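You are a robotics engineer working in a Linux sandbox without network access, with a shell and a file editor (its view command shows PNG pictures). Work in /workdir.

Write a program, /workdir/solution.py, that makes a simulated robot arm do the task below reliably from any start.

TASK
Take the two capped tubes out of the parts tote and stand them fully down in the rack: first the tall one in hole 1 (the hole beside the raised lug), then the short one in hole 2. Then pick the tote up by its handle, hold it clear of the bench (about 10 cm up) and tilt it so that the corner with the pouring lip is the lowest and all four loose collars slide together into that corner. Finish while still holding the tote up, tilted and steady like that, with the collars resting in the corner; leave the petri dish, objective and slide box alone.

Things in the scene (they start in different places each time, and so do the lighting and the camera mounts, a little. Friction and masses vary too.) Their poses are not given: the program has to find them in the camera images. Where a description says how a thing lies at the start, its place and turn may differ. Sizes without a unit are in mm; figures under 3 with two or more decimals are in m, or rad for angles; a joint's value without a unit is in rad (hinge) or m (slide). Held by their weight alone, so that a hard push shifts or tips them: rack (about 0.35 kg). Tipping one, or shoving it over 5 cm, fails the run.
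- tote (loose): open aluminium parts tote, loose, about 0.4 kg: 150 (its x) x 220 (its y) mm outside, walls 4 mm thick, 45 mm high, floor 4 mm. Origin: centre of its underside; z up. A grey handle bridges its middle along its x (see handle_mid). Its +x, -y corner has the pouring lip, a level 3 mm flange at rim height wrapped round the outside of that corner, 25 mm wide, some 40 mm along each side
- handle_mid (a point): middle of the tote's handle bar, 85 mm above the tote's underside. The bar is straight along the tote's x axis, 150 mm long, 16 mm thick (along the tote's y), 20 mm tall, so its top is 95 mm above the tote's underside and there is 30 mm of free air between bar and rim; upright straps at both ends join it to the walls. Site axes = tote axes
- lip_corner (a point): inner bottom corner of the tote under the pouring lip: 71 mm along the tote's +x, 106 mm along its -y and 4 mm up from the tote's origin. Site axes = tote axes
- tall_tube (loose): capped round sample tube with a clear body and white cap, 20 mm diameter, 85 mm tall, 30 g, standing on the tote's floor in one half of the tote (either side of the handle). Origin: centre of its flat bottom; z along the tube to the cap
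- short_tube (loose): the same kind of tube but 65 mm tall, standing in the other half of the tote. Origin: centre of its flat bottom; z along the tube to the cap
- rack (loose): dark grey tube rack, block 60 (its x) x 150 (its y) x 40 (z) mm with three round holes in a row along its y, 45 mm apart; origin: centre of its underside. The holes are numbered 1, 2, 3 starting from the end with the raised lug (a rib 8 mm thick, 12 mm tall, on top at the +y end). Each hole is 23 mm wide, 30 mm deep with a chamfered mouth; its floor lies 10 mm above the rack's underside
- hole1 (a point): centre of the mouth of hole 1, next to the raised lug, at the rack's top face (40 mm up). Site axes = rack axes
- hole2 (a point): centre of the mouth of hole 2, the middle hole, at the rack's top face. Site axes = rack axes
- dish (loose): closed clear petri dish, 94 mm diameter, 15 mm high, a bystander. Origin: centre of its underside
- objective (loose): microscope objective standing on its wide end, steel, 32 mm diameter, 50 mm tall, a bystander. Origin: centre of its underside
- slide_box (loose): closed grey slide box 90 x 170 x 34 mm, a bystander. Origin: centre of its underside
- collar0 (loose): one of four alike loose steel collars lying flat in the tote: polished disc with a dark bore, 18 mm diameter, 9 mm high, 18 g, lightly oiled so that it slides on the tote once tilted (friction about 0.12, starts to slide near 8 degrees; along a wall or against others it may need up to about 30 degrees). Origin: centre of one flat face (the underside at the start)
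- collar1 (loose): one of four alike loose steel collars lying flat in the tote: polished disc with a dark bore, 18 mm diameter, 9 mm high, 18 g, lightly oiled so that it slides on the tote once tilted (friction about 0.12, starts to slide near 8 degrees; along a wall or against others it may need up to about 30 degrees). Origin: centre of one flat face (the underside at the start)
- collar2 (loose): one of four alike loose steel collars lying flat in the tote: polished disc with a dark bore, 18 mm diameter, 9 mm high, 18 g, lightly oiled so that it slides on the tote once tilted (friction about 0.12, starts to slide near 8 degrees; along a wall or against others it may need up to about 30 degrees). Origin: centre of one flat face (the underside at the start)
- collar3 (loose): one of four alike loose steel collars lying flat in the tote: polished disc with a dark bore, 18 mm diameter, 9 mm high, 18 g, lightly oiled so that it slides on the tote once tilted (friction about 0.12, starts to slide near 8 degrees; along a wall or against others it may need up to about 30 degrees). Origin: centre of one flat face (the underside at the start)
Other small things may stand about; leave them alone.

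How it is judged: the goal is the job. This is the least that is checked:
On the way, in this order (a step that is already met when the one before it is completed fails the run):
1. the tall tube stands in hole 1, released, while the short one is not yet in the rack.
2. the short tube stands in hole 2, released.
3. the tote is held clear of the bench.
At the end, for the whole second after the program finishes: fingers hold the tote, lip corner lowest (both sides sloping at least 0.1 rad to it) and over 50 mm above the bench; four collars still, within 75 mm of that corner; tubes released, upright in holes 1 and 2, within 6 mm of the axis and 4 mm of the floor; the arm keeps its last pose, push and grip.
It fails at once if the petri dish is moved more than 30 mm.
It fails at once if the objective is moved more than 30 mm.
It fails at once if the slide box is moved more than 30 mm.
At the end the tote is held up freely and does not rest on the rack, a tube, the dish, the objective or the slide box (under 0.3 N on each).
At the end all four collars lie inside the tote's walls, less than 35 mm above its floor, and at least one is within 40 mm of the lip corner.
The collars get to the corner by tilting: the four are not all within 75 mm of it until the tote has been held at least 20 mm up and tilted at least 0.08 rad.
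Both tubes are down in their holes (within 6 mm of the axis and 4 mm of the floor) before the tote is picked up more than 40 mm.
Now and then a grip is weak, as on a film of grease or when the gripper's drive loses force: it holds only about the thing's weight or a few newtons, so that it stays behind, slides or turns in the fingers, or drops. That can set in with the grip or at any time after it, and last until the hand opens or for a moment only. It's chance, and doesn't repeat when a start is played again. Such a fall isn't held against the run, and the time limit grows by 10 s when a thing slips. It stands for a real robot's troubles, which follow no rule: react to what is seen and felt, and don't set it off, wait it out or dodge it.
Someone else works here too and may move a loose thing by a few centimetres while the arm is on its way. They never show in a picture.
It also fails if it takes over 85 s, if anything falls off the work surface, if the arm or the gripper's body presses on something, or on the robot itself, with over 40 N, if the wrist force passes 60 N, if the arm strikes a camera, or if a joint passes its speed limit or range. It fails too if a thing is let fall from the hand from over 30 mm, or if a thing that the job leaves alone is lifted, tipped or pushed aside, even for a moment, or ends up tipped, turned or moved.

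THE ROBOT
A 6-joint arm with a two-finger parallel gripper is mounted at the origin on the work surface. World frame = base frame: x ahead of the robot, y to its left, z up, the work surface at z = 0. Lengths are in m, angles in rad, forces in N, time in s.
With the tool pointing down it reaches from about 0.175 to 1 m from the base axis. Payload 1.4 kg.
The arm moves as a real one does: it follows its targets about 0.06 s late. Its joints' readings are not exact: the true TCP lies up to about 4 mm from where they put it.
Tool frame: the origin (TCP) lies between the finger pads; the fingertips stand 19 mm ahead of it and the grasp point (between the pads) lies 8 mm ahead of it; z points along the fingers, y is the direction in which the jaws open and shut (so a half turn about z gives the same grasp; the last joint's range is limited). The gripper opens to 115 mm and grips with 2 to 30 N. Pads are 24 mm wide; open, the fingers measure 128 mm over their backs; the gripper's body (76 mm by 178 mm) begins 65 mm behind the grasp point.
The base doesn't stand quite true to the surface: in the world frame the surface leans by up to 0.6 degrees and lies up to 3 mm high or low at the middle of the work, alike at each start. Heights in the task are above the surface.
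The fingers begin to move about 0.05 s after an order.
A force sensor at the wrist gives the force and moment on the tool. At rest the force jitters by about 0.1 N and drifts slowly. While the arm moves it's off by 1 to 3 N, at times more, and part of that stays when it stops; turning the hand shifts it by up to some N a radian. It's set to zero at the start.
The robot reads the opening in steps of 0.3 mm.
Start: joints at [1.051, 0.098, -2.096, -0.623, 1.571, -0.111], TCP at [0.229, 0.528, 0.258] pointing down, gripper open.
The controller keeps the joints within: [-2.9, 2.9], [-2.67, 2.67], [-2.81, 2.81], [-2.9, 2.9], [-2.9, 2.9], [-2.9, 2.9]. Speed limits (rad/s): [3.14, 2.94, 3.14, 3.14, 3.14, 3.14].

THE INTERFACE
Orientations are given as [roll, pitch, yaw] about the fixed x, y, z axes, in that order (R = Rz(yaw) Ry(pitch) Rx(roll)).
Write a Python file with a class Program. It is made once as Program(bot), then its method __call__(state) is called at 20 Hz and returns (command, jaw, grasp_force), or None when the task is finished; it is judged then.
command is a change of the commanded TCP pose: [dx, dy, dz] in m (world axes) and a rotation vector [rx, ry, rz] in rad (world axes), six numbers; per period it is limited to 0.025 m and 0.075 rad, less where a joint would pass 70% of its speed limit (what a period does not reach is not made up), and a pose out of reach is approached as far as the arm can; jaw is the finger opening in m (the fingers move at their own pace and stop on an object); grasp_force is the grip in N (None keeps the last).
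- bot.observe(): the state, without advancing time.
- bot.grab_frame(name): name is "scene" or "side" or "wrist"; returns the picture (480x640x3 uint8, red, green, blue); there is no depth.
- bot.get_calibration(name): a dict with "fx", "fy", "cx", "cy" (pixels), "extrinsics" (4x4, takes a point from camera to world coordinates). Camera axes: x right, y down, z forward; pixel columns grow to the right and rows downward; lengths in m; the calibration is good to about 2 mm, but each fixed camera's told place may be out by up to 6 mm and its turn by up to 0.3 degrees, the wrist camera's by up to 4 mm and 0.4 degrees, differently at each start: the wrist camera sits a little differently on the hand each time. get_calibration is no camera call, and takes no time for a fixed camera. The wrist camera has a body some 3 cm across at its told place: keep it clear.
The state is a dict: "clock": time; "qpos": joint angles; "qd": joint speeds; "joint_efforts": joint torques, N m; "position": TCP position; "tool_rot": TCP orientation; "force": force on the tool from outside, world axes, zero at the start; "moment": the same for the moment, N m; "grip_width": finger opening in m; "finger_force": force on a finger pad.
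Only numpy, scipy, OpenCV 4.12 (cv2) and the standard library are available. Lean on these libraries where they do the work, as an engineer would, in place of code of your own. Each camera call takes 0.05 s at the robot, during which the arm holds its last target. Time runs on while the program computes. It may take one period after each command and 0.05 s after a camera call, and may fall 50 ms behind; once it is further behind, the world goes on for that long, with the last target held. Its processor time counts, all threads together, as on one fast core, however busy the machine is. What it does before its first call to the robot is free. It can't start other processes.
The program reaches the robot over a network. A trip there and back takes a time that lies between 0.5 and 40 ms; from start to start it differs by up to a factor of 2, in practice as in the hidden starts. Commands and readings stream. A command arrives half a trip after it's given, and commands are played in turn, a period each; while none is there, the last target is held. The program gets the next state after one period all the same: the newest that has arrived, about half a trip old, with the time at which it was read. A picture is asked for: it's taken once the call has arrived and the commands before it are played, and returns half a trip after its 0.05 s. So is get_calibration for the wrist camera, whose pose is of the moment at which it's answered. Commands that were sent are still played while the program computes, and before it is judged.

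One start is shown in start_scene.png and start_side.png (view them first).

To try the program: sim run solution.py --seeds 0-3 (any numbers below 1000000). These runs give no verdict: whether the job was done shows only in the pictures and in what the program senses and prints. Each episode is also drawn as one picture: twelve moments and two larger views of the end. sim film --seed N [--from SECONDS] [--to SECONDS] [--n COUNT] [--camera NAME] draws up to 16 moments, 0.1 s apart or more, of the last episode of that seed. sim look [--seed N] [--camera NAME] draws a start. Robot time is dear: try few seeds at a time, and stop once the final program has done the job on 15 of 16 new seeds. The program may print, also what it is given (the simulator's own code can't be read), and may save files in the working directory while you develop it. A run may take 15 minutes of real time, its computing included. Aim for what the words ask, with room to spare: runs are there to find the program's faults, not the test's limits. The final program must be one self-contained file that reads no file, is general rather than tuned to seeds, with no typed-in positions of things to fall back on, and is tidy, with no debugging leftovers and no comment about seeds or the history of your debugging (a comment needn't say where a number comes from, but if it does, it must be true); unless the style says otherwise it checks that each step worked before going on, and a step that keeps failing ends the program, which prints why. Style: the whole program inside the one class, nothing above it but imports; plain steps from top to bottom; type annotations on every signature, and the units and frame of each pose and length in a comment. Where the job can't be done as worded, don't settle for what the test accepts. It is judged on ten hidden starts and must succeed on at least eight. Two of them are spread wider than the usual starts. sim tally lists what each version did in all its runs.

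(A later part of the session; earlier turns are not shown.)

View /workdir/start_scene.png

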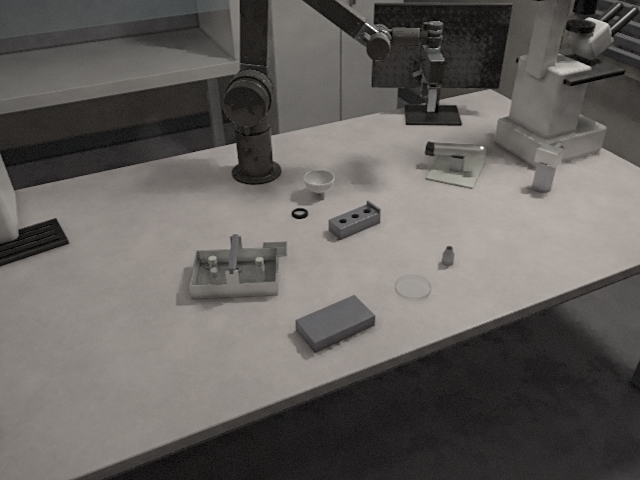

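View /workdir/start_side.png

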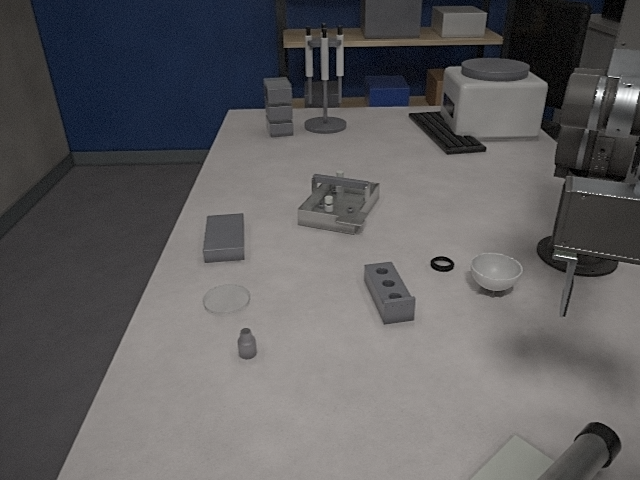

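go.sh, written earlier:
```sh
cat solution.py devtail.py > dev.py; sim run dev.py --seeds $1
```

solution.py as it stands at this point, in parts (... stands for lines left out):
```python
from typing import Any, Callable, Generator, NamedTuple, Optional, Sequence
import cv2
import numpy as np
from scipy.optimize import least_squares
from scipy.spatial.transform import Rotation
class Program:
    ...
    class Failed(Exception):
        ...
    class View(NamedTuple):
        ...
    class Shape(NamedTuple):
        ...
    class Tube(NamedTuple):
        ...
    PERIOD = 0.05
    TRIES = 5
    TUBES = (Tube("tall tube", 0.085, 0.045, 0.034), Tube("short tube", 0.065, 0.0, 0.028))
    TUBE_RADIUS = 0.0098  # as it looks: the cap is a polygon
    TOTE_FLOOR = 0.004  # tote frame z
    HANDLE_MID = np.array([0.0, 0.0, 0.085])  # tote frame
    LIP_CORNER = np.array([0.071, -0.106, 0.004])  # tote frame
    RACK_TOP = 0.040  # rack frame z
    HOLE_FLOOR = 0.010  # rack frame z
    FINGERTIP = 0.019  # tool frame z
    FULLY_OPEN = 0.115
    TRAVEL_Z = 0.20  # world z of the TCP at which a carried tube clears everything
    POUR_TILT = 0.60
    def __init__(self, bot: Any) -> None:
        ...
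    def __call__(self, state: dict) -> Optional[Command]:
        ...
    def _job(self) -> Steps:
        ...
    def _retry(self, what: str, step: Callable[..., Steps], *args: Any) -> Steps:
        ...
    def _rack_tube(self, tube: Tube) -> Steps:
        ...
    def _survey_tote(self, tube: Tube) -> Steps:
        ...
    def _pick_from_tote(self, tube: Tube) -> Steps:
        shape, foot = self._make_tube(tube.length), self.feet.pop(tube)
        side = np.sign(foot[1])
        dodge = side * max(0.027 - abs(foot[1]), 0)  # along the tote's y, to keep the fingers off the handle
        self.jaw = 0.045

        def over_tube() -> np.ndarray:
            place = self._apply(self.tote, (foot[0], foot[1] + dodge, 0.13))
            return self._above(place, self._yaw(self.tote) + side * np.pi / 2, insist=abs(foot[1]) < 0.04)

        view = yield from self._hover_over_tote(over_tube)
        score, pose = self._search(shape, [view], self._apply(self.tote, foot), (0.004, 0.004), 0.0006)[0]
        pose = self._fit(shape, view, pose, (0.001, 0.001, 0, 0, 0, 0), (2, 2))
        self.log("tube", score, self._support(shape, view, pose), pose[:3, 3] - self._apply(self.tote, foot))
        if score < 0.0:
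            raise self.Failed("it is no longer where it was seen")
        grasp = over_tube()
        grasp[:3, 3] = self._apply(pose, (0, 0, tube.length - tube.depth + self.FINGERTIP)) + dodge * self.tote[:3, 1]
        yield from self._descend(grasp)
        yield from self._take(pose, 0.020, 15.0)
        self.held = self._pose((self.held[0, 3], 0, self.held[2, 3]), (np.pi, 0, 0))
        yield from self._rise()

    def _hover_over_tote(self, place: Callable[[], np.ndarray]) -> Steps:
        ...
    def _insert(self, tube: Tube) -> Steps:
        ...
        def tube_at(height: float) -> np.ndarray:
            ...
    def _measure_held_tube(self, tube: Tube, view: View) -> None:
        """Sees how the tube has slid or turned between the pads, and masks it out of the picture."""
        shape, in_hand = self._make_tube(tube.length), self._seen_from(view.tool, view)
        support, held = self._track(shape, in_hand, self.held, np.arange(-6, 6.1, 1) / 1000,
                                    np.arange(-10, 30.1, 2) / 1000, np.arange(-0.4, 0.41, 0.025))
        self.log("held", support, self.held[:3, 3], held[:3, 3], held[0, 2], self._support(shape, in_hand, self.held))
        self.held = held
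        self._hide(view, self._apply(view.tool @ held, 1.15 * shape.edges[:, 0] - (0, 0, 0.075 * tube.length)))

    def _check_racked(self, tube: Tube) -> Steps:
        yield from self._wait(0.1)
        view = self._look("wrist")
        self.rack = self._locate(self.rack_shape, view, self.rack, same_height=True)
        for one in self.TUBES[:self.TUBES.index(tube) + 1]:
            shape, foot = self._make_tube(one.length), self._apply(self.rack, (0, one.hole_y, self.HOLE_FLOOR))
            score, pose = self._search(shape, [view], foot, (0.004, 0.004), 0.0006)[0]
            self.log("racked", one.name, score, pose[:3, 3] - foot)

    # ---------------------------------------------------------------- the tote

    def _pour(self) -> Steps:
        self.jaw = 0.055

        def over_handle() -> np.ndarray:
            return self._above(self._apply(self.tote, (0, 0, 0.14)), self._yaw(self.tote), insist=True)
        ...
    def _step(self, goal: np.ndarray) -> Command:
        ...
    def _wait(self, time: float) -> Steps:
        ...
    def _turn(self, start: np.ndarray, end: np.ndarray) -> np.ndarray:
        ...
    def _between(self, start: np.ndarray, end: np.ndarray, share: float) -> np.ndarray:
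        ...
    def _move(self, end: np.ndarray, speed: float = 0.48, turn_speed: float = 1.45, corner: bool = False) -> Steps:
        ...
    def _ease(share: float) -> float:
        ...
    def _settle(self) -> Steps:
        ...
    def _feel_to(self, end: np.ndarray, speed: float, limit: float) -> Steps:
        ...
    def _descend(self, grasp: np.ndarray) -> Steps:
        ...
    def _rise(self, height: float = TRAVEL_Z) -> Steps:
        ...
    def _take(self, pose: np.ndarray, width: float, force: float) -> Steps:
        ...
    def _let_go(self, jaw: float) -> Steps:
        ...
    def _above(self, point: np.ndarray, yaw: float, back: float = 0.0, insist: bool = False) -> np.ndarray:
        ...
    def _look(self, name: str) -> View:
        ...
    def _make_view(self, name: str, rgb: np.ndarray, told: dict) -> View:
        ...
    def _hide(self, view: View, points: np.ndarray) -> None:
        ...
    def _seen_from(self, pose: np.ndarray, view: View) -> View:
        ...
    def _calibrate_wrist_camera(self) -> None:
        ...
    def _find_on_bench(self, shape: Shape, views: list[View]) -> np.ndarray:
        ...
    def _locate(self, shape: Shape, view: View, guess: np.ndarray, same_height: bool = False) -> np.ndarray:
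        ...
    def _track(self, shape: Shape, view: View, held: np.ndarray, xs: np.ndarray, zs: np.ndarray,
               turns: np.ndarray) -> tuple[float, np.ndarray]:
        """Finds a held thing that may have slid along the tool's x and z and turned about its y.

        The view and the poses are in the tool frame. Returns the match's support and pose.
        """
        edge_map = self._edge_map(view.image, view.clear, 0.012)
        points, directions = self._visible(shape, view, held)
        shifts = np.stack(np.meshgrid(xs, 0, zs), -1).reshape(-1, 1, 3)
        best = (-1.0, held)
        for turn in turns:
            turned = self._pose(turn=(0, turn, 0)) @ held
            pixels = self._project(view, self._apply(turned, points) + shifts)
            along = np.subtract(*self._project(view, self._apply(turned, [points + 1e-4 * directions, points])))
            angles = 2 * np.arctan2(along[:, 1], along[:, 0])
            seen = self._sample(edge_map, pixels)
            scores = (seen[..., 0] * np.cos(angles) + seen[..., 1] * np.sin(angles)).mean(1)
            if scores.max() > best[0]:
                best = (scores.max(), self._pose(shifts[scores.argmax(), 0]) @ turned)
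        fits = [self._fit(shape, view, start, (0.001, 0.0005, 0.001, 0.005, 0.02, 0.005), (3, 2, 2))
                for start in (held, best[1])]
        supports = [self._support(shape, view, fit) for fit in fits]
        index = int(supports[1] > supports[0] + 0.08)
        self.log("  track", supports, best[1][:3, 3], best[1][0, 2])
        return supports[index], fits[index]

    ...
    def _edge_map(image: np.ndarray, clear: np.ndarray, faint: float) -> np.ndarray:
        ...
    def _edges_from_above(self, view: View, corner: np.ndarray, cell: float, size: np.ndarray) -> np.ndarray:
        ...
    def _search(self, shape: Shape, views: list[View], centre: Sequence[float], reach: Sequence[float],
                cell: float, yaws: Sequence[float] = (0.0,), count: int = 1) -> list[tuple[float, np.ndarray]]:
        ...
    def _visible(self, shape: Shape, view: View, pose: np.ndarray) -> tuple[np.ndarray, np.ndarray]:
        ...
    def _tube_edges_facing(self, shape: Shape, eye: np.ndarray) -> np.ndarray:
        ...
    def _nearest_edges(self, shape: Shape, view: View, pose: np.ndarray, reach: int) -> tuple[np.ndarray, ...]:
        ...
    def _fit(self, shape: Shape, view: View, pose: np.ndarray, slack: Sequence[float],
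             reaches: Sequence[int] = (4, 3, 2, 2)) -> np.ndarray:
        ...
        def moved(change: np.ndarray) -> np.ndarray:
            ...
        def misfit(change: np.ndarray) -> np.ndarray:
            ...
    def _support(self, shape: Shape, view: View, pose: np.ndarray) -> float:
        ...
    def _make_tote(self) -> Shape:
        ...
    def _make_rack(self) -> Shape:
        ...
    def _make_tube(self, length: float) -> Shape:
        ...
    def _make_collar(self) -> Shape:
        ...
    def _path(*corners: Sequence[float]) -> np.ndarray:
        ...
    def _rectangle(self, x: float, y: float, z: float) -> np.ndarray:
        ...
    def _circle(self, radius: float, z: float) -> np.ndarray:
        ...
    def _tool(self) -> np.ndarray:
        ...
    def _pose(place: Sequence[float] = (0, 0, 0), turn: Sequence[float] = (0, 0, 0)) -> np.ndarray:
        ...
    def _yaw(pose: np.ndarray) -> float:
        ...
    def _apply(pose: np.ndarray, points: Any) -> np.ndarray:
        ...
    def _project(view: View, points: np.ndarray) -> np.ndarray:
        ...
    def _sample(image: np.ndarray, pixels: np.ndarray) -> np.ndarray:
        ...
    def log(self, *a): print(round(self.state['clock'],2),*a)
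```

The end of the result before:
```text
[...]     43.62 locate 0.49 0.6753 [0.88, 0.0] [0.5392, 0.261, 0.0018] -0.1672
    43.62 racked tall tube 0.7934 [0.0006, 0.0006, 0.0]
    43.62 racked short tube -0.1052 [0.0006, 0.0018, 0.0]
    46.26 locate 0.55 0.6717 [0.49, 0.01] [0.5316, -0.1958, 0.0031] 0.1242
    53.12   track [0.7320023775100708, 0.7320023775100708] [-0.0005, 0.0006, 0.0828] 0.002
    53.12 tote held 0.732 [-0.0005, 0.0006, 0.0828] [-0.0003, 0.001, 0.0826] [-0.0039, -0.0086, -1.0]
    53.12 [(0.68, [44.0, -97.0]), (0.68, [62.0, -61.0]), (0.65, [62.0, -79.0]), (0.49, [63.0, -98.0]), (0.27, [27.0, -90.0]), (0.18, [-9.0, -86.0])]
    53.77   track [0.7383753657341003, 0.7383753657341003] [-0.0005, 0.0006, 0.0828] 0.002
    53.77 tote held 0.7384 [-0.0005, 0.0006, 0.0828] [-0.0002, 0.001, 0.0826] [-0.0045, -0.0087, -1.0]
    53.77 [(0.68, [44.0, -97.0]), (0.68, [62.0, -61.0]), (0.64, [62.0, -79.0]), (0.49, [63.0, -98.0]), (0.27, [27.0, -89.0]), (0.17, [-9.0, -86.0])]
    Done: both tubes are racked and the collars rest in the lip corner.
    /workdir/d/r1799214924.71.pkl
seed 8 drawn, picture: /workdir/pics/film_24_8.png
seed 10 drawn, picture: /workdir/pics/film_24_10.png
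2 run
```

```bash
cd /workdir; python3 - <<'E'
import pickle,glob,cv2,numpy as np
fs=sorted(glob.glob('d/r*'));A=pickle.load(open(fs[1],'rb'))[0];B=pickle.load(open(fs[2],'rb'))[0]
L=[A[6]]+B[6:18]
ims=[]
for r in L[:12]:
    im=cv2.resize(r[1][130:430,200:440,::-1],None,fx=2,fy=2,interpolation=cv2.INTER_CUBIC);cv2.putText(im,f"{r[3]['clock']:.1f}",(5,30),0,.8,(0,255,255),2);ims.append(im)
cv2.imwrite('m.png',np.vstack([np.hstack(ims[i:i+4]) for i in (0,4,8)]))
E
```

View /workdir/m.png

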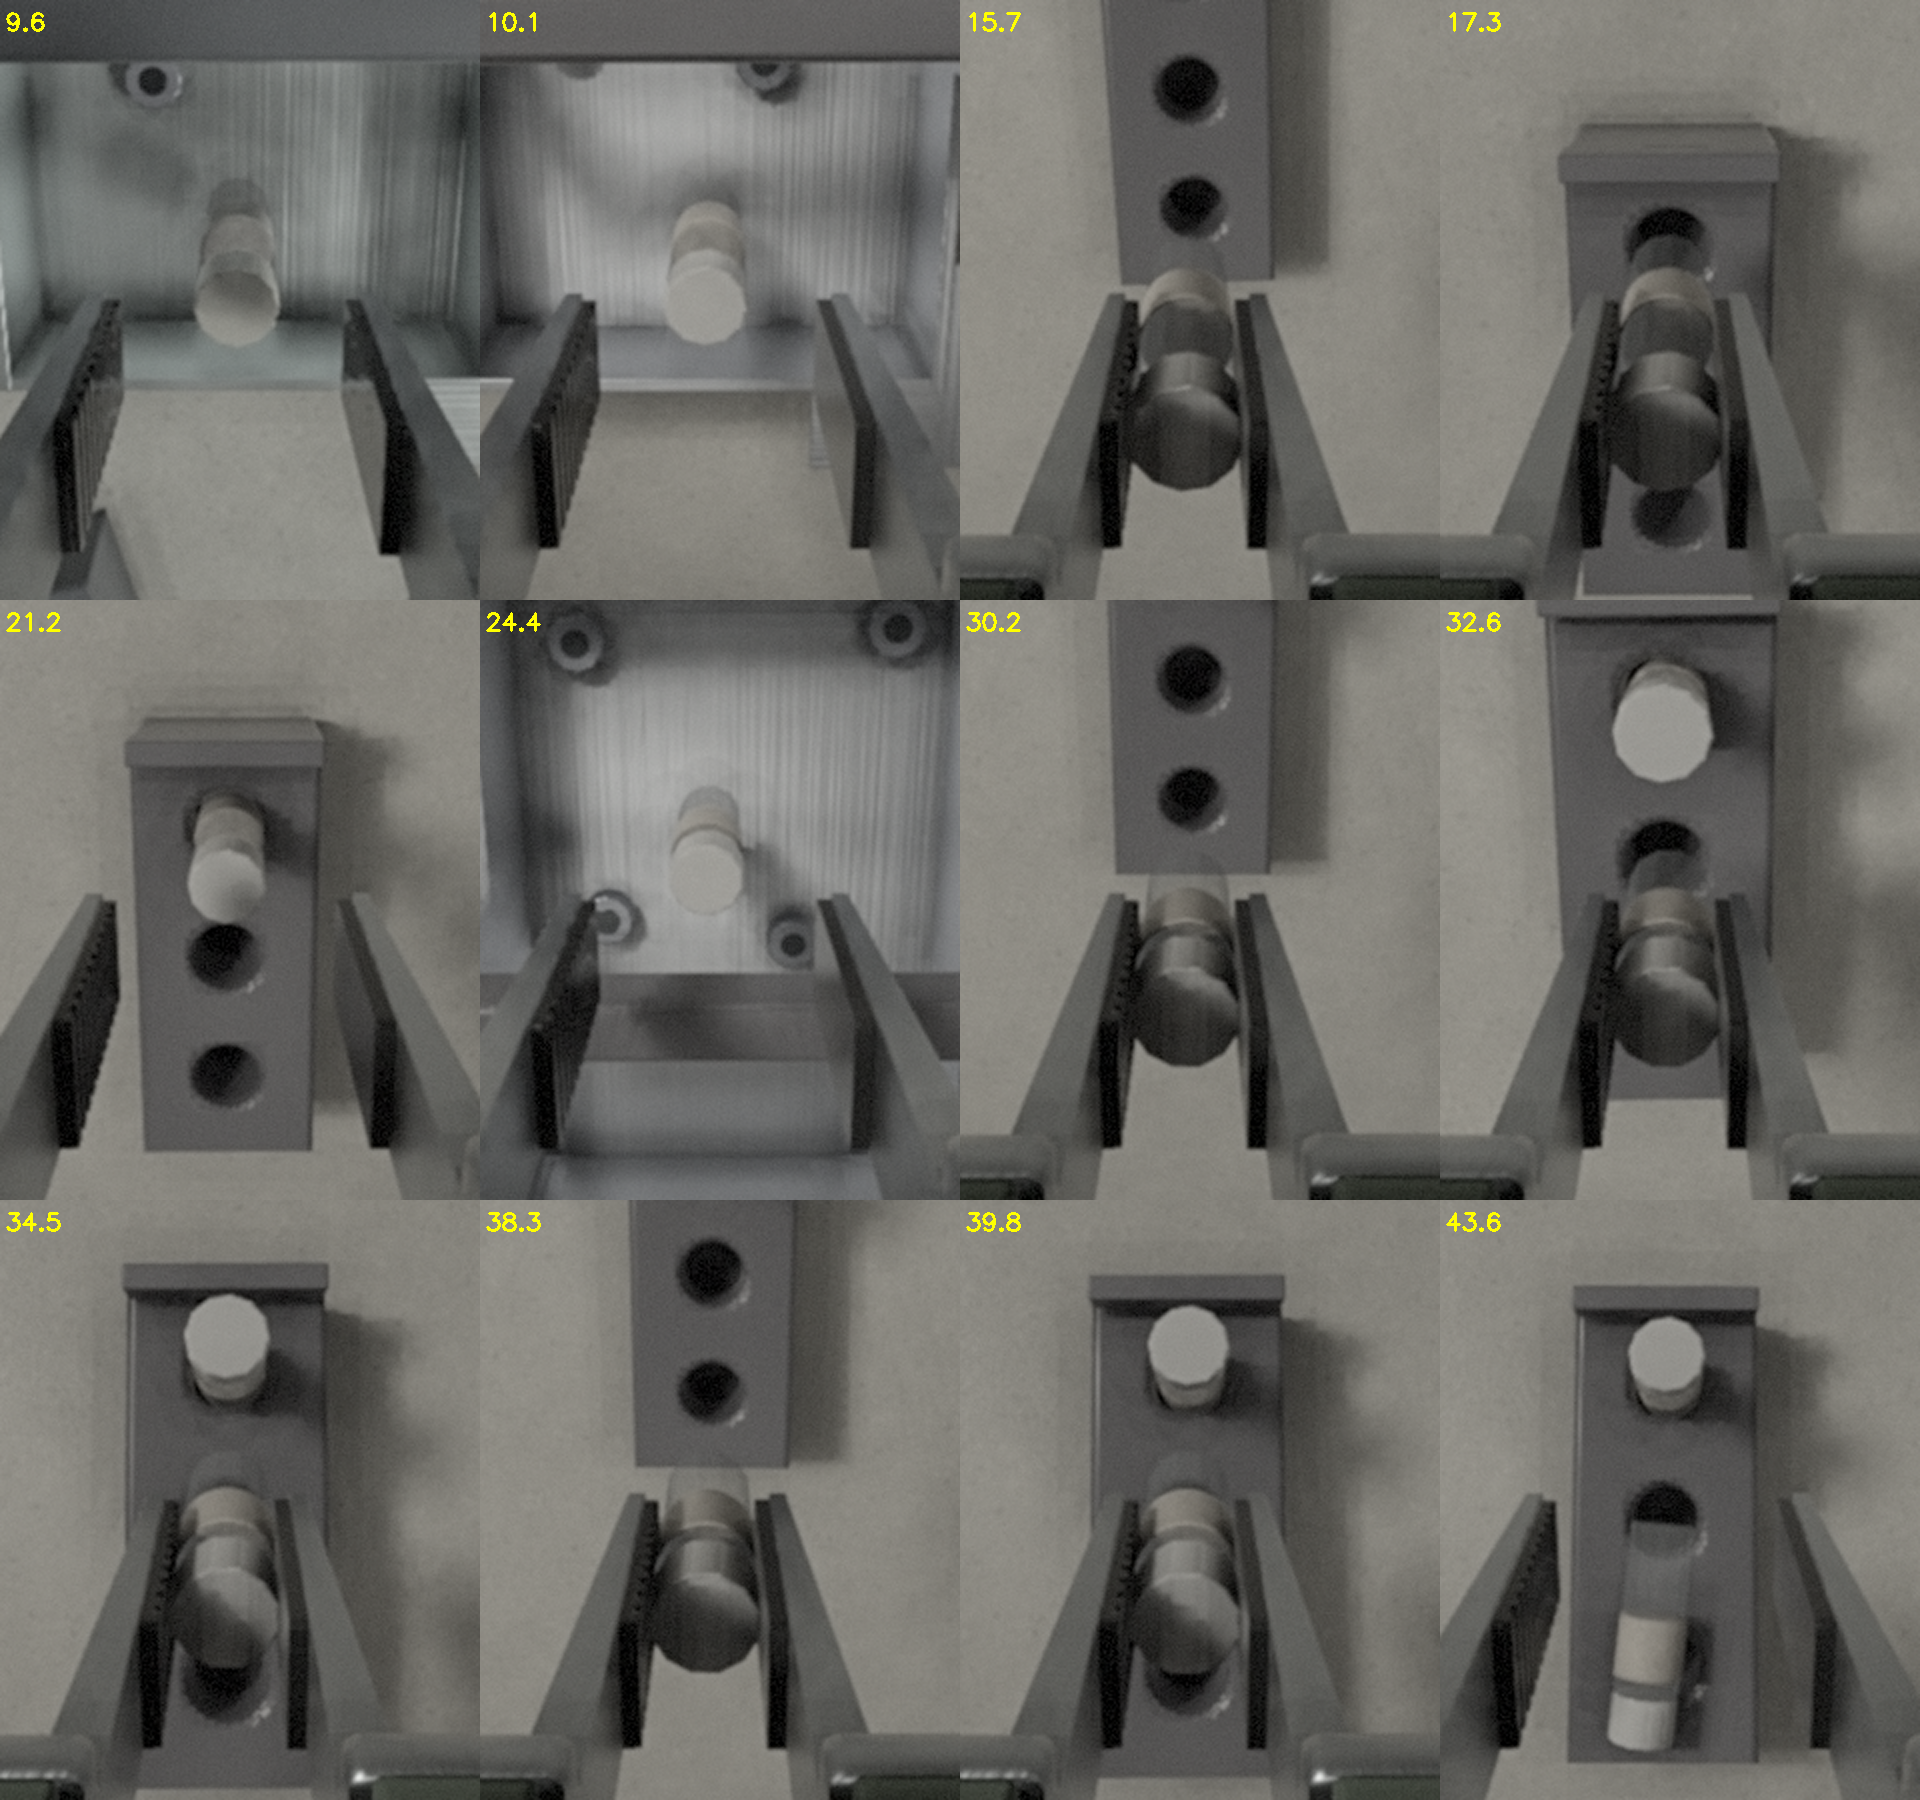

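```bash
cd /workdir; python3 - <<'E'
s=open('solution.py').read()
def cut(a,b,new):
    global s
    i=s.index(a);j=s.index(b,i); s=s[:i]+new+s[j:]
cut("        score, pose = self._search(shape, [view], self._apply(self.tote, foot)","        grasp = over_tube()",'''        pose = self._confirm_standing(tube, view, self._apply(self.tote, foot))
        if pose is None:
            raise self.Failed("it is no longer where it was seen")
''')
s=s.replace("shape, foot = self._make_tube(tube.length), self.feet.pop(tube)","foot = self.feet.pop(tube)")
cut("        for one in self.TUBES[:self.TUBES.index(tube) + 1]","    # ---------------------------------------------------------------- the tote",'''        if self._confirm_standing(tube, view, self._apply(self.rack, (0, tube.hole_y, self.HOLE_FLOOR))) is None:
            raise self.Failed("it is not standing in its hole")

    def _confirm_standing(self, tube: Tube, view: View, foot: np.ndarray) -> Optional[np.ndarray]:
        """The tube's exact pose if it stands within a few mm of the world point foot."""
        shape = self._make_tube(tube.length)._replace(plain=0.0)
        score, pose = self._search(shape, [view], foot, (0.004, 0.004), 0.0006)[0]
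        pose = self._fit(shape, view, pose, (0.001, 0.001, 0, 0, 0, 0), (2, 2))
        self.log("standing", score, self._support(shape, view, pose), pose[:3, 3] - foot)
        return pose if score > 0.4 else None

''')
s=s.replace('''np.arange(-6, 6.1, 1) / 1000,
                                    np.arange(-10, 30.1, 2) / 1000, np.arange(-0.4, 0.41, 0.025))''','''np.arange(-4, 4.1, 1) / 1000,
                                    np.arange(-10, 30.1, 1) / 1000, np.arange(-0.12, 0.121, 0.02))''')
s=s.replace("(0.001, 0.0005, 0.001, 0.005, 0.02, 0.005), (3, 2, 2))","(0.001, 0.0005, 0.001, 0.002, 0.005, 0.002), (3, 2, 2))")
open('solution.py','w').write(s)
E
sh go.sh 0-5 > o.txt; grep -v -e locate -e bench -e mount o.txt
```

```text
seed 0: ran (54.95 s, 6.51 s of it while the program computed)
  peaks (forces smoothed over 0.04 s; joint_speed as a share of its limit): {'wrist_N': 13.98, 'joint_speed': 0.66}
  printed:
    7.55 tubes [[(0.5, [0.004, -0.0642]), (0.62, [-0.0232, 0.0458])], [(0.04, [-0.0232, 0.0434]), (0.1, [0.0064, -0.0698])]]
    10.22 standing 0.569 0.4446 [0.0006, -0.0012, 0.0]
    16.65   track [0.6687558889389038, 0.6811816692352295] [-0.0016, 0.0, 0.073] 0.0
    16.65 held 0.6688 [-0.0006, 0.0, 0.071] [-0.0014, 0.0005, 0.0723] 0.0029 0.3512
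    18.14   track [0.6633943915367126, 0.6633943915367126] [-0.0014, 0.0005, 0.0723] 0.0029
    18.14 held 0.6634 [-0.0014, 0.0005, 0.0723] [-0.001, 0.0004, 0.0726] -0.0034 0.46
    21.02 force [-1.2745, -0.1864, 4.3273]
    21.17 insert True -0.0013 [0.4966, -1.647, 1.2941]
    22.43 standing 0.8588 0.5908 [-0.0001, 0.0003, 0.0]
    25.25 standing 0.8324 0.6011 [0.0013, -0.0036, 0.0]
    31.2   track [0.7472293376922607, 0.7547160983085632] [-0.0016, 0.0, 0.0589] 0.0
    31.2 held 0.7472 [-0.0006, 0.0, 0.0569] [-0.0009, 0.0006, 0.0564] 0.0174 0.4005
    32.81   track [0.6777681708335876, 0.6669897437095642] [-0.0018, 0.0006, 0.0594] -0.0026
    32.81 held 0.6778 [-0.0009, 0.0006, 0.0564] [0.0, 0.0008, 0.0544] 0.0164 0.635
    33.87 force [-2.3554, -2.4151, 11.4364]
    34.02 insert True 0.0326 [0.3344, -1.504, 1.0681]
    34.0 s, racking the short tube: it met something 33 mm above the hole's floor
    35.87   track [0.7635167241096497, 0.726272463798523] [-0.001, 0.0008, 0.0564] 0.0164
    35.87 held 0.7635 [0.0, 0.0008, 0.0544] [-0.0007, 0.0007, 0.0559] 0.0192 0.6823
    37.47   track [0.685873806476593, 0.685873806476593] [-0.0007, 0.0007, 0.0559] 0.0192
    37.47 held 0.6859 [-0.0007, 0.0007, 0.0559] [-0.0001, 0.001, 0.0546] 0.0177 0.6658
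    38.52 force [-2.3213, -2.2647, 10.1568]
    38.67 insert True 0.0325 [0.5316, -1.2636, 0.23]
    38.7 s, racking the short tube: it met something 32 mm above the hole's floor
    40.53   track [0.7491780519485474, 0.7491780519485474] [-0.0001, 0.001, 0.0546] 0.0177
    40.53 held 0.7492 [-0.0001, 0.001, 0.0546] [-0.0008, 0.0007, 0.0559] 0.0194 0.6965
    42.12   track [0.6524977684020996, 0.6917850375175476] [-0.0017, 0.0007, 0.0589] -0.0006
    42.12 held 0.6525 [-0.0008, 0.0007, 0.0559] [-0.0004, 0.0009, 0.0553] 0.0171 0.6903
    43.19 force [-1.0095, -1.005, 5.5439]
    43.34 insert True 0.0319 [0.0663, -1.3464, 0.3036]
    43.3 s, racking the short tube: it met something 32 mm above the hole's floor
    45.2   track [0.7522032260894775, 0.7388359904289246] [-0.0013, 0.0009, 0.0583] -0.0029
    45.2 held 0.7522 [-0.0004, 0.0009, 0.0553] [-0.0007, 0.0007, 0.0559] 0.018 0.7144
    46.81   track [0.721778154373169, 0.721778154373169] [-0.0007, 0.0007, 0.0559] 0.018
    46.81 held 0.7218 [-0.0007, 0.0007, 0.0559] [-0.0002, 0.0009, 0.0549] 0.0156 0.6739
    47.88 force [-0.6506, -0.5229, 5.7918]
    48.02 insert True 0.0319 [0.4838, -1.251, 0.5998]
    48.0 s, racking the short tube: it met something 32 mm above the hole's floor
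    49.88   track [0.742673397064209, 0.702863335609436] [-0.0001, 0.0009, 0.0569] -0.0044
    49.88 held 0.7427 [-0.0002, 0.0009, 0.0549] [-0.0006, 0.0007, 0.0555] 0.0202 0.7155
    51.49   track [0.6708714962005615, 0.6994802355766296] [-0.0005, 0.0007, 0.0565] 0.0002
    51.49 held 0.6709 [-0.0006, 0.0007, 0.0555] [-0.0, 0.0008, 0.0543] 0.0185 0.6707
    52.58 force [-3.6457, -3.3678, 14.2484]
    52.73 insert True 0.0328 [0.5022, -1.1059, 0.6331]
    52.7 s, racking the short tube: it met something 33 mm above the hole's floor
    Stopped: racking the short tube failed 5 times
    /workdir/d/r1799215014.55.pkl
seed 1: ran (55.81 s, 5.84 s of it while the program computed)
  peaks (forces smoothed over 0.04 s; joint_speed as a share of its limit): {'wrist_N': 24.34, 'joint_speed': 0.43}
  printed:
    7.99 tubes [[(0.6, [-0.0008, -0.0634]), (0.6, [0.0048, 0.0618])], [(-0.1, [0.0064, 0.0546]), (0.05, [-0.0024, -0.0682])]]
    10.68 standing 0.6744 0.4721 [-0.0003, -0.0003, 0.0]
    19.99   track [0.5194148421287537, 0.5711665749549866] [0.0005, 0.0, 0.0721] 0.0
    19.99 held 0.5194 [0.0005, 0.0, 0.0711] [0.0009, 0.0002, 0.0715] 0.0013 0.323
    22.62   track [0.6178959608078003, 0.6178959608078003] [0.0009, 0.0002, 0.0715] 0.0013
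    22.62 held 0.6179 [0.0009, 0.0002, 0.0715] [0.0014, 0.0, 0.0681] 0.0177 0.5941
    23.62   track [0.6565741896629333, 0.5751665830612183] [0.0038, 0.0, 0.0908] -0.0622
    23.62 held 0.6566 [0.0014, 0.0, 0.0681] [0.0009, -0.0001, 0.0694] 0.0165 0.6378
    25.58 force [-2.0333, 0.5971, 9.5441]
    25.73 insert True 0.0084 [0.5345, -0.2648, -0.3585]
    27.05 standing 0.8461 0.5262 [-0.0008, -0.0011, 0.0]
    30.04 standing 0.7427 0.5495 [0.0009, -0.0003, 0.0]
    36.02   track [0.7228784561157227, 0.7228784561157227] [-0.0008, 0.0, 0.057] 0.0
    36.02 held 0.7229 [-0.0008, 0.0, 0.057] [-0.001, 0.0004, 0.0574] 0.0051 0.573
    38.53   track [0.7672326564788818, 0.7695260643959045] [-0.0011, 0.0004, 0.0553] 0.0251
    38.53 held 0.7672 [-0.001, 0.0004, 0.0574] [-0.0011, 0.0004, 0.0569] 0.0078 0.6997
    40.61 force [-5.2748, -2.0333, 17.7591]
    40.76 insert True 0.0078 [0.3727, 0.461, 0.5434]
    42.12 standing 0.9018 0.4833 [-0.0008, -0.0013, 0.0]
    53.62   track [0.7338042855262756, 0.733808159828186] [0.0002, 0.0005, 0.083] 0.0024
    53.62 tote held 0.7338 [0.0002, 0.0005, 0.083] [0.0009, 0.0002, 0.0823] [-0.0102, 0.0006, -0.9999]
    53.62 [(0.68, [62.0, -42.0]), (0.67, [62.0, -61.0]), (0.64, [62.0, -79.0]), (0.52, [62.0, -98.0]), (0.23, [23.0, -20.0]), (0.2, [65.0, -27.0])]
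    54.28   track [0.7546903491020203, 0.7546903491020203] [0.0002, 0.0005, 0.083] 0.0024
    54.28 tote held 0.7547 [0.0002, 0.0005, 0.083] [0.0009, 0.0002, 0.0824] [-0.0102, 0.0005, -0.9999]
    54.28 [(0.67, [62.0, -61.0]), (0.66, [62.0, -43.0]), (0.63, [62.0, -78.0]), (0.54, [62.0, -98.0]), (0.21, [23.0, -20.0]), (0.2, [65.0, -27.0])]
    Done: both tubes are racked and the collars rest in the lip corner.
    /workdir/d/r1799215012.94.pkl
seed 2: ran (46.03 s, 5.66 s of it while the program computed)
  peaks (forces smoothed over 0.04 s; joint_speed as a share of its limit): {'wrist_N': 7.76, 'joint_speed': 0.38}; upsets: ['rack was moved 19 mm at 14.1 s']
  printed:
    7.21 tubes [[(-0.03, [0.0168, -0.045]), (0.14, [0.0008, 0.0666])], [(0.77, [0.0024, 0.0626]), (0.78, [0.016, -0.0538])]]
    9.88 standing 0.7919 0.5903 [-0.0006, 0.0008, 0.0]
    14.68   track [0.5762555003166199, 0.6034282445907593] [-0.0023, 0.0, 0.0719] 0.02
    14.68 held 0.5763 [-0.0008, 0.0, 0.0709] [-0.0014, 0.0001, 0.0716] 0.009 0.3741
    16.28   track [0.7715891003608704, 0.7746939063072205] [-0.0018, 0.0001, 0.0696] 0.029
    16.28 held 0.7716 [-0.0014, 0.0001, 0.0716] [-0.0008, -0.0, 0.0696] 0.0134 0.6763
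    18.99 force [-1.8419, 0.2099, 6.3737]
    19.14 insert True 0.0006 [-0.1153, -0.1264, 2.2557]
    20.4 standing 0.8441 0.6617 [0.001, 0.001, 0.0]
    22.44 standing 0.8413 0.5845 [-0.0001, -0.0007, 0.0]
    27.96   track [0.6724470853805542, 0.6711943745613098] [-0.0019, 0.0, 0.058] 0.02
    27.96 held 0.6724 [-0.0008, 0.0, 0.057] [-0.0012, -0.0004, 0.057] 0.0158 0.3801
    30.46   track [0.8182840943336487, 0.8173841834068298] [-0.0022, -0.0004, 0.059] 0.0158
    30.46 held 0.8183 [-0.0012, -0.0004, 0.057] [-0.0007, 0.0, 0.0557] 0.016 0.6935
    33.12 force [-1.1191, 0.3651, 4.5228]
    33.27 insert True 0.0007 [0.0559, -0.1081, 0.5282]
    34.58 standing 0.8992 0.5874 [0.0001, 0.0016, 0.0]
    43.86   track [0.7261675596237183, 0.7261675596237183] [-0.0004, 0.0006, 0.0829] 0.0022
    43.86 tote held 0.7262 [-0.0004, 0.0006, 0.0829] [0.0, 0.0007, 0.0828] [-0.0053, -0.0049, -1.0]
    43.86 [(0.65, [62.0, -61.0]), (0.63, [62.0, -42.0]), (0.61, [62.0, -79.0]), (0.58, [62.0, -98.0]), (0.28, [42.0, -91.0]), (0.17, [3.0, -90.0])]
    44.53   track [0.6894561052322388, 0.6894561052322388] [-0.0004, 0.0006, 0.0829] 0.0022
    44.53 tote held 0.6895 [-0.0004, 0.0006, 0.0829] [-0.0002, 0.0007, 0.0828] [-0.0022, -0.005, -1.0]
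    44.53 [(0.63, [62.0, -61.0]), (0.62, [63.0, -43.0]), (0.61, [63.0, -79.0]), (0.6, [63.0, -98.0]), (0.26, [42.0, -91.0]), (0.17, [54.0, -22.0])]
    Done: both tubes are racked and the collars rest in the lip corner.
    /workdir/d/r1799215008.44.pkl
seed 3: ran (52.43 s, 5.65 s of it while the program computed)
  peaks (forces smoothed over 0.04 s; joint_speed as a share of its limit): {'wrist_N': 8.01, 'joint_speed': 0.44}; upsets: ['rack was moved 25 mm at 2.8 s']
  printed:
    7.68 tubes [[(0.03, [-0.0168, -0.0474]), (0.06, [0.004, 0.0586])], [(0.4, [0.0024, 0.057]), (0.74, [-0.016, -0.0514])]]
    10.38 standing 0.7077 0.5206 [-0.0004, 0.0004, 0.0]
    16.07   track [0.7070427536964417, 0.6889331936836243] [0.0021, 0.0, 0.067] 0.02
    16.07 held 0.707 [0.0005, 0.0, 0.071] [0.0016, 0.0001, 0.0704] 0.0041 0.3191
    20.26   track [0.7444223761558533, 0.7270370721817017] [0.0012, 0.0001, 0.0684] 0.0241
    20.26 held 0.7444 [0.0016, 0.0001, 0.0704] [0.0014, -0.0004, 0.0698] 0.0094 0.5556
    22.78 force [-0.5949, 0.1921, 4.1134]
    22.93 insert True 0.0025 [0.0492, -0.0935, 2.0898]
    24.19 standing 0.8538 0.4975 [0.0009, 0.0007, 0.0]
    27.18 standing 0.7892 0.7073 [0.0006, -0.0002, 0.0]
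    33.02   track [0.6691094636917114, 0.7077446579933167] [-0.0009, 0.0, 0.0549] 0.02
    33.02 held 0.6691 [-0.0008, 0.0, 0.0569] [-0.0012, 0.0001, 0.0571] 0.0074 0.6167
    35.46   track [0.7094665169715881, 0.6849319934844971] [-0.0004, 0.0001, 0.0531] 0.0274
    35.46 held 0.7095 [-0.0012, 0.0001, 0.0571] [-0.0011, 0.0007, 0.0568] 0.0081 0.6553
    38.21 force [-0.6391, 0.0548, 3.476]
    38.36 insert True -0.0 [-0.0918, -0.066, 0.1473]
    39.67 standing 0.8963 0.5519 [0.0005, 0.0017, 0.0]
    50.25   track [0.647435188293457, 0.5850245356559753] [0.0002, 0.0006, 0.0809] 0.0021
    50.25 tote held 0.6474 [0.0002, 0.0006, 0.0829] [0.0003, -0.0005, 0.0826] [-0.0005, 0.0062, -1.0]
    50.25 [(0.71, [62.0, -79.0]), (0.69, [61.0, -61.0]), (0.52, [44.0, -97.0]), (0.46, [63.0, -98.0]), (0.35, [27.0, -99.0]), (0.27, [11.0, -81.0])]
    50.91   track [0.6550230979919434, 0.6007707118988037] [0.0002, 0.0006, 0.0809] 0.0021
    50.91 tote held 0.655 [0.0002, 0.0006, 0.0829] [0.0001, -0.0005, 0.0826] [0.0015, 0.006, -1.0]
    50.91 [(0.71, [61.0, -61.0]), (0.71, [61.0, -79.0]), (0.54, [43.0, -97.0]), (0.46, [62.0, -98.0]), (0.32, [26.0, -99.0]), (0.28, [11.0, -81.0])]
    Done: both tubes are racked and the collars rest in the lip corner.
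    /workdir/d/r1799215010.13.pkl
seed 4: ran (83.86 s, 12.06 s of it while the program computed)
  peaks (forces smoothed over 0.04 s; joint_speed as a share of its limit): {'wrist_N': 5.83, 'joint_speed': 0.5}
  printed:
    7.72 tubes [[(0.47, [0.0016, -0.0562]), (0.38, [0.0024, 0.057])], [(-0.15, [0.0, 0.0538]), (0.01, [0.0032, -0.0602])]]
    10.39 standing 0.5609 0.6033 [0.0001, -0.0009, 0.0]
    16.24   track [0.7894769310951233, 0.7894631028175354] [0.001, 0.0, 0.0699] 0.0
    16.24 held 0.7895 [0.0, 0.0, 0.0709] [0.0008, 0.0004, 0.0699] 0.0048 0.3767
    17.71   track [0.7479885816574097, 0.7479885816574097] [0.0008, 0.0004, 0.0699] 0.0048
    17.71 held 0.748 [0.0008, 0.0004, 0.0699] [0.0007, 0.0005, 0.0701] 0.0039 0.7643
    20.32 force [-1.0243, -0.9281, 4.2088]
    20.47 insert True 0.0008 [0.9263, 0.7037, 1.2264]
    21.71 standing 0.7912 0.4677 [-0.0005, -0.0004, 0.0]
    25.03 standing 0.3897 0.5474 [0.0007, -0.0003, 0.0]
    25.0 s, racking the short tube: it is no longer where it was seen
    30.94 tubes [[(-0.17, [0.0016, -0.041])], [(0.38, [0.0024, 0.057])]]
    33.58 standing 0.3838 0.3844 [0.0031, -0.0029, 0.0]
    33.6 s, racking the short tube: it is no longer where it was seen
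    39.5 tubes [[(-0.14, [0.0312, -0.0362])], [(0.67, [0.0032, 0.0562])]]
    42.13 standing 0.3678 0.5354 [0.0018, -0.0001, 0.0]
    42.1 s, racking the short tube: it is no longer where it was seen
    48.08 tubes [[(-0.16, [0.0016, -0.041])], [(0.4, [0.0024, 0.057])]]
    50.74 standing 0.3986 0.4477 [0.0022, -0.0025, 0.0]
    50.7 s, racking the short tube: it is no longer where it was seen
    56.67 tubes [[(-0.14, [0.008, -0.0242])], [(0.66, [0.0032, 0.0562])]]
    59.33 standing 0.4011 0.5521 [0.0018, -0.0002, 0.0]
    65.84   track [0.7011105418205261, 0.7364971041679382] [-0.0001, 0.0, 0.0548] 0.02
    65.84 held 0.7011 [0.0001, 0.0, 0.0568] [0.0, 0.0005, 0.0566] 0.0043 0.5875
    67.41   track [0.7380228042602539, 0.7380228042602539] [0.0, 0.0005, 0.0566] 0.0043
    67.41 held 0.738 [0.0, 0.0005, 0.0566] [0.0001, 0.0006, 0.0563] 0.0051 0.7366
    70.02 force [-1.5766, -0.8345, 5.457]
    70.17 insert True 0.0014 [0.7304, 0.6659, 0.4946]
    71.46 standing 0.8919 0.637 [-0.0007, 0.0006, 0.0]
    81.69   track [0.6484278440475464, 0.6484278440475464] [0.0006, -0.0003, 0.0828] 0.0019
    81.69 tote held 0.6484 [0.0006, -0.0003, 0.0828] [0.0013, -0.0003, 0.0827] [-0.002, 0.0083, -1.0]
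    81.69 [(0.75, [62.0, -42.0]), (0.7, [62.0, -79.0]), (0.67, [62.0, -61.0]), (0.52, [63.0, -97.0]), (0.28, [63.0, -22.0]), (0.23, [46.0, -87.0])]
    82.34   track [0.6574814319610596, 0.6574814319610596] [0.0006, -0.0003, 0.0828] 0.0019
    82.34 tote held 0.6575 [0.0006, -0.0003, 0.0828] [0.0013, -0.0003, 0.0827] [-0.0018, 0.0083, -1.0]
    82.34 [(0.75, [62.0, -42.0]), (0.71, [62.0, -79.0]), (0.67, [62.0, -61.0]), (0.53, [63.0, -96.0]), (0.28, [63.0, -22.0]), (0.24, [48.0, -85.0])]
    Done: both tubes are racked and the collars rest in the lip corner.
    /workdir/d/r1799215081.16.pkl
seed 5: ran (61.18 s, 7.27 s of it while the program computed)
  peaks (forces smoothed over 0.04 s; joint_speed as a share of its limit): {'wrist_N': 8.85, 'joint_speed': 0.5}
  printed:
    7.08 tubes [[(0.06, [0.0144, -0.041]), (0.18, [-0.0208, 0.0538])], [(0.74, [-0.0184, 0.0498]), (0.79, [0.0144, -0.0442])]]
    9.8 standing 0.7452 0.6726 [0.0005, -0.0005, 0.0]
    12.8 s, racking the tall tube: it slipped out of the fingers
    18.33 tubes [[(0.06, [0.0144, -0.0402]), (0.16, [-0.0216, 0.053])], [(0.73, [-0.0184, 0.0498]), (0.77, [0.0144, -0.045])]]
    20.99 standing 0.7696 0.6474 [-0.0002, -0.0008, 0.0]
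    27.3   track [0.6523898839950562, 0.6265215277671814] [0.0011, 0.0, 0.0699] 0.0
    27.3 held 0.6524 [0.0001, 0.0, 0.0709] [0.0012, 0.0006, 0.0703] -0.0042 0.3239
    29.04   track [0.6877095103263855, 0.6963532567024231] [0.0008, 0.0006, 0.0683] 0.0158
    29.04 held 0.6877 [0.0012, 0.0006, 0.0703] [0.0011, 0.0003, 0.0696] 0.0009 0.6633
    31.66 force [-0.6612, 0.2124, 4.2441]
    31.81 insert True 0.0014 [-0.0396, -0.4453, 2.2531]
    33.12 standing 0.8957 0.5934 [0.0005, 0.0011, 0.0]
    36.36 standing 0.6794 0.704 [0.0003, -0.0004, 0.0]
    43.23   track [0.6601752042770386, 0.6798058152198792] [0.0002, 0.0, 0.0558] 0.0
    43.23 held 0.6602 [0.0002, 0.0, 0.0568] [0.0008, 0.0003, 0.0555] -0.0032 0.5596
    45.77   track [0.7532796859741211, 0.7704759836196899] [-0.0003, 0.0003, 0.0555] 0.0168
    45.77 held 0.7533 [0.0008, 0.0003, 0.0555] [0.0005, 0.0004, 0.0556] 0.0026 0.7326
    48.52 force [-1.4568, -0.3841, 5.8718]
    48.67 insert True -0.0003 [0.1606, -0.5467, 1.3551]
    50.04 standing 0.9048 0.6731 [0.0008, 0.0021, 0.0]
    58.97   track [0.6523289680480957, 0.6523289680480957] [-0.0008, 0.0004, 0.0828] 0.002
    58.97 tote held 0.6523 [-0.0008, 0.0004, 0.0828] [-0.0006, 0.001, 0.0823] [-0.0025, -0.0069, -1.0]
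    58.97 [(0.66, [44.0, -97.0]), (0.64, [62.0, -97.0]), (0.62, [62.0, -79.0]), (0.6, [63.0, -61.0]), (0.22, [64.0, -20.0]), (0.2, [14.0, -99.0])]
    59.66   track [0.6494988203048706, 0.6494988203048706] [-0.0008, 0.0004, 0.0828] 0.002
    59.66 tote held 0.6495 [-0.0008, 0.0004, 0.0828] [-0.0006, 0.001, 0.0823] [-0.0024, -0.0069, -1.0]
    59.66 [(0.66, [44.0, -97.0]), (0.65, [62.0, -97.0]), (0.63, [62.0, -79.0]), (0.6, [63.0, -61.0]), (0.23, [64.0, -20.0]), (0.2, [14.0, -99.0])]
    Done: both tubes are racked and the collars rest in the lip corner.
    /workdir/d/r1799215068.00.pkl
seed 0 drawn, picture: /workdir/pics/film_30_0.png
seed 1 drawn, picture: /workdir/pics/film_30_1.png
seed 2 drawn, picture: /workdir/pics/film_30_2.png
seed 3 drawn, picture: /workdir/pics/film_30_3.png
seed 4 drawn, picture: /workdir/pics/film_30_4.png
seed 5 drawn, picture: /workdir/pics/film_30_5.png
6 run
```

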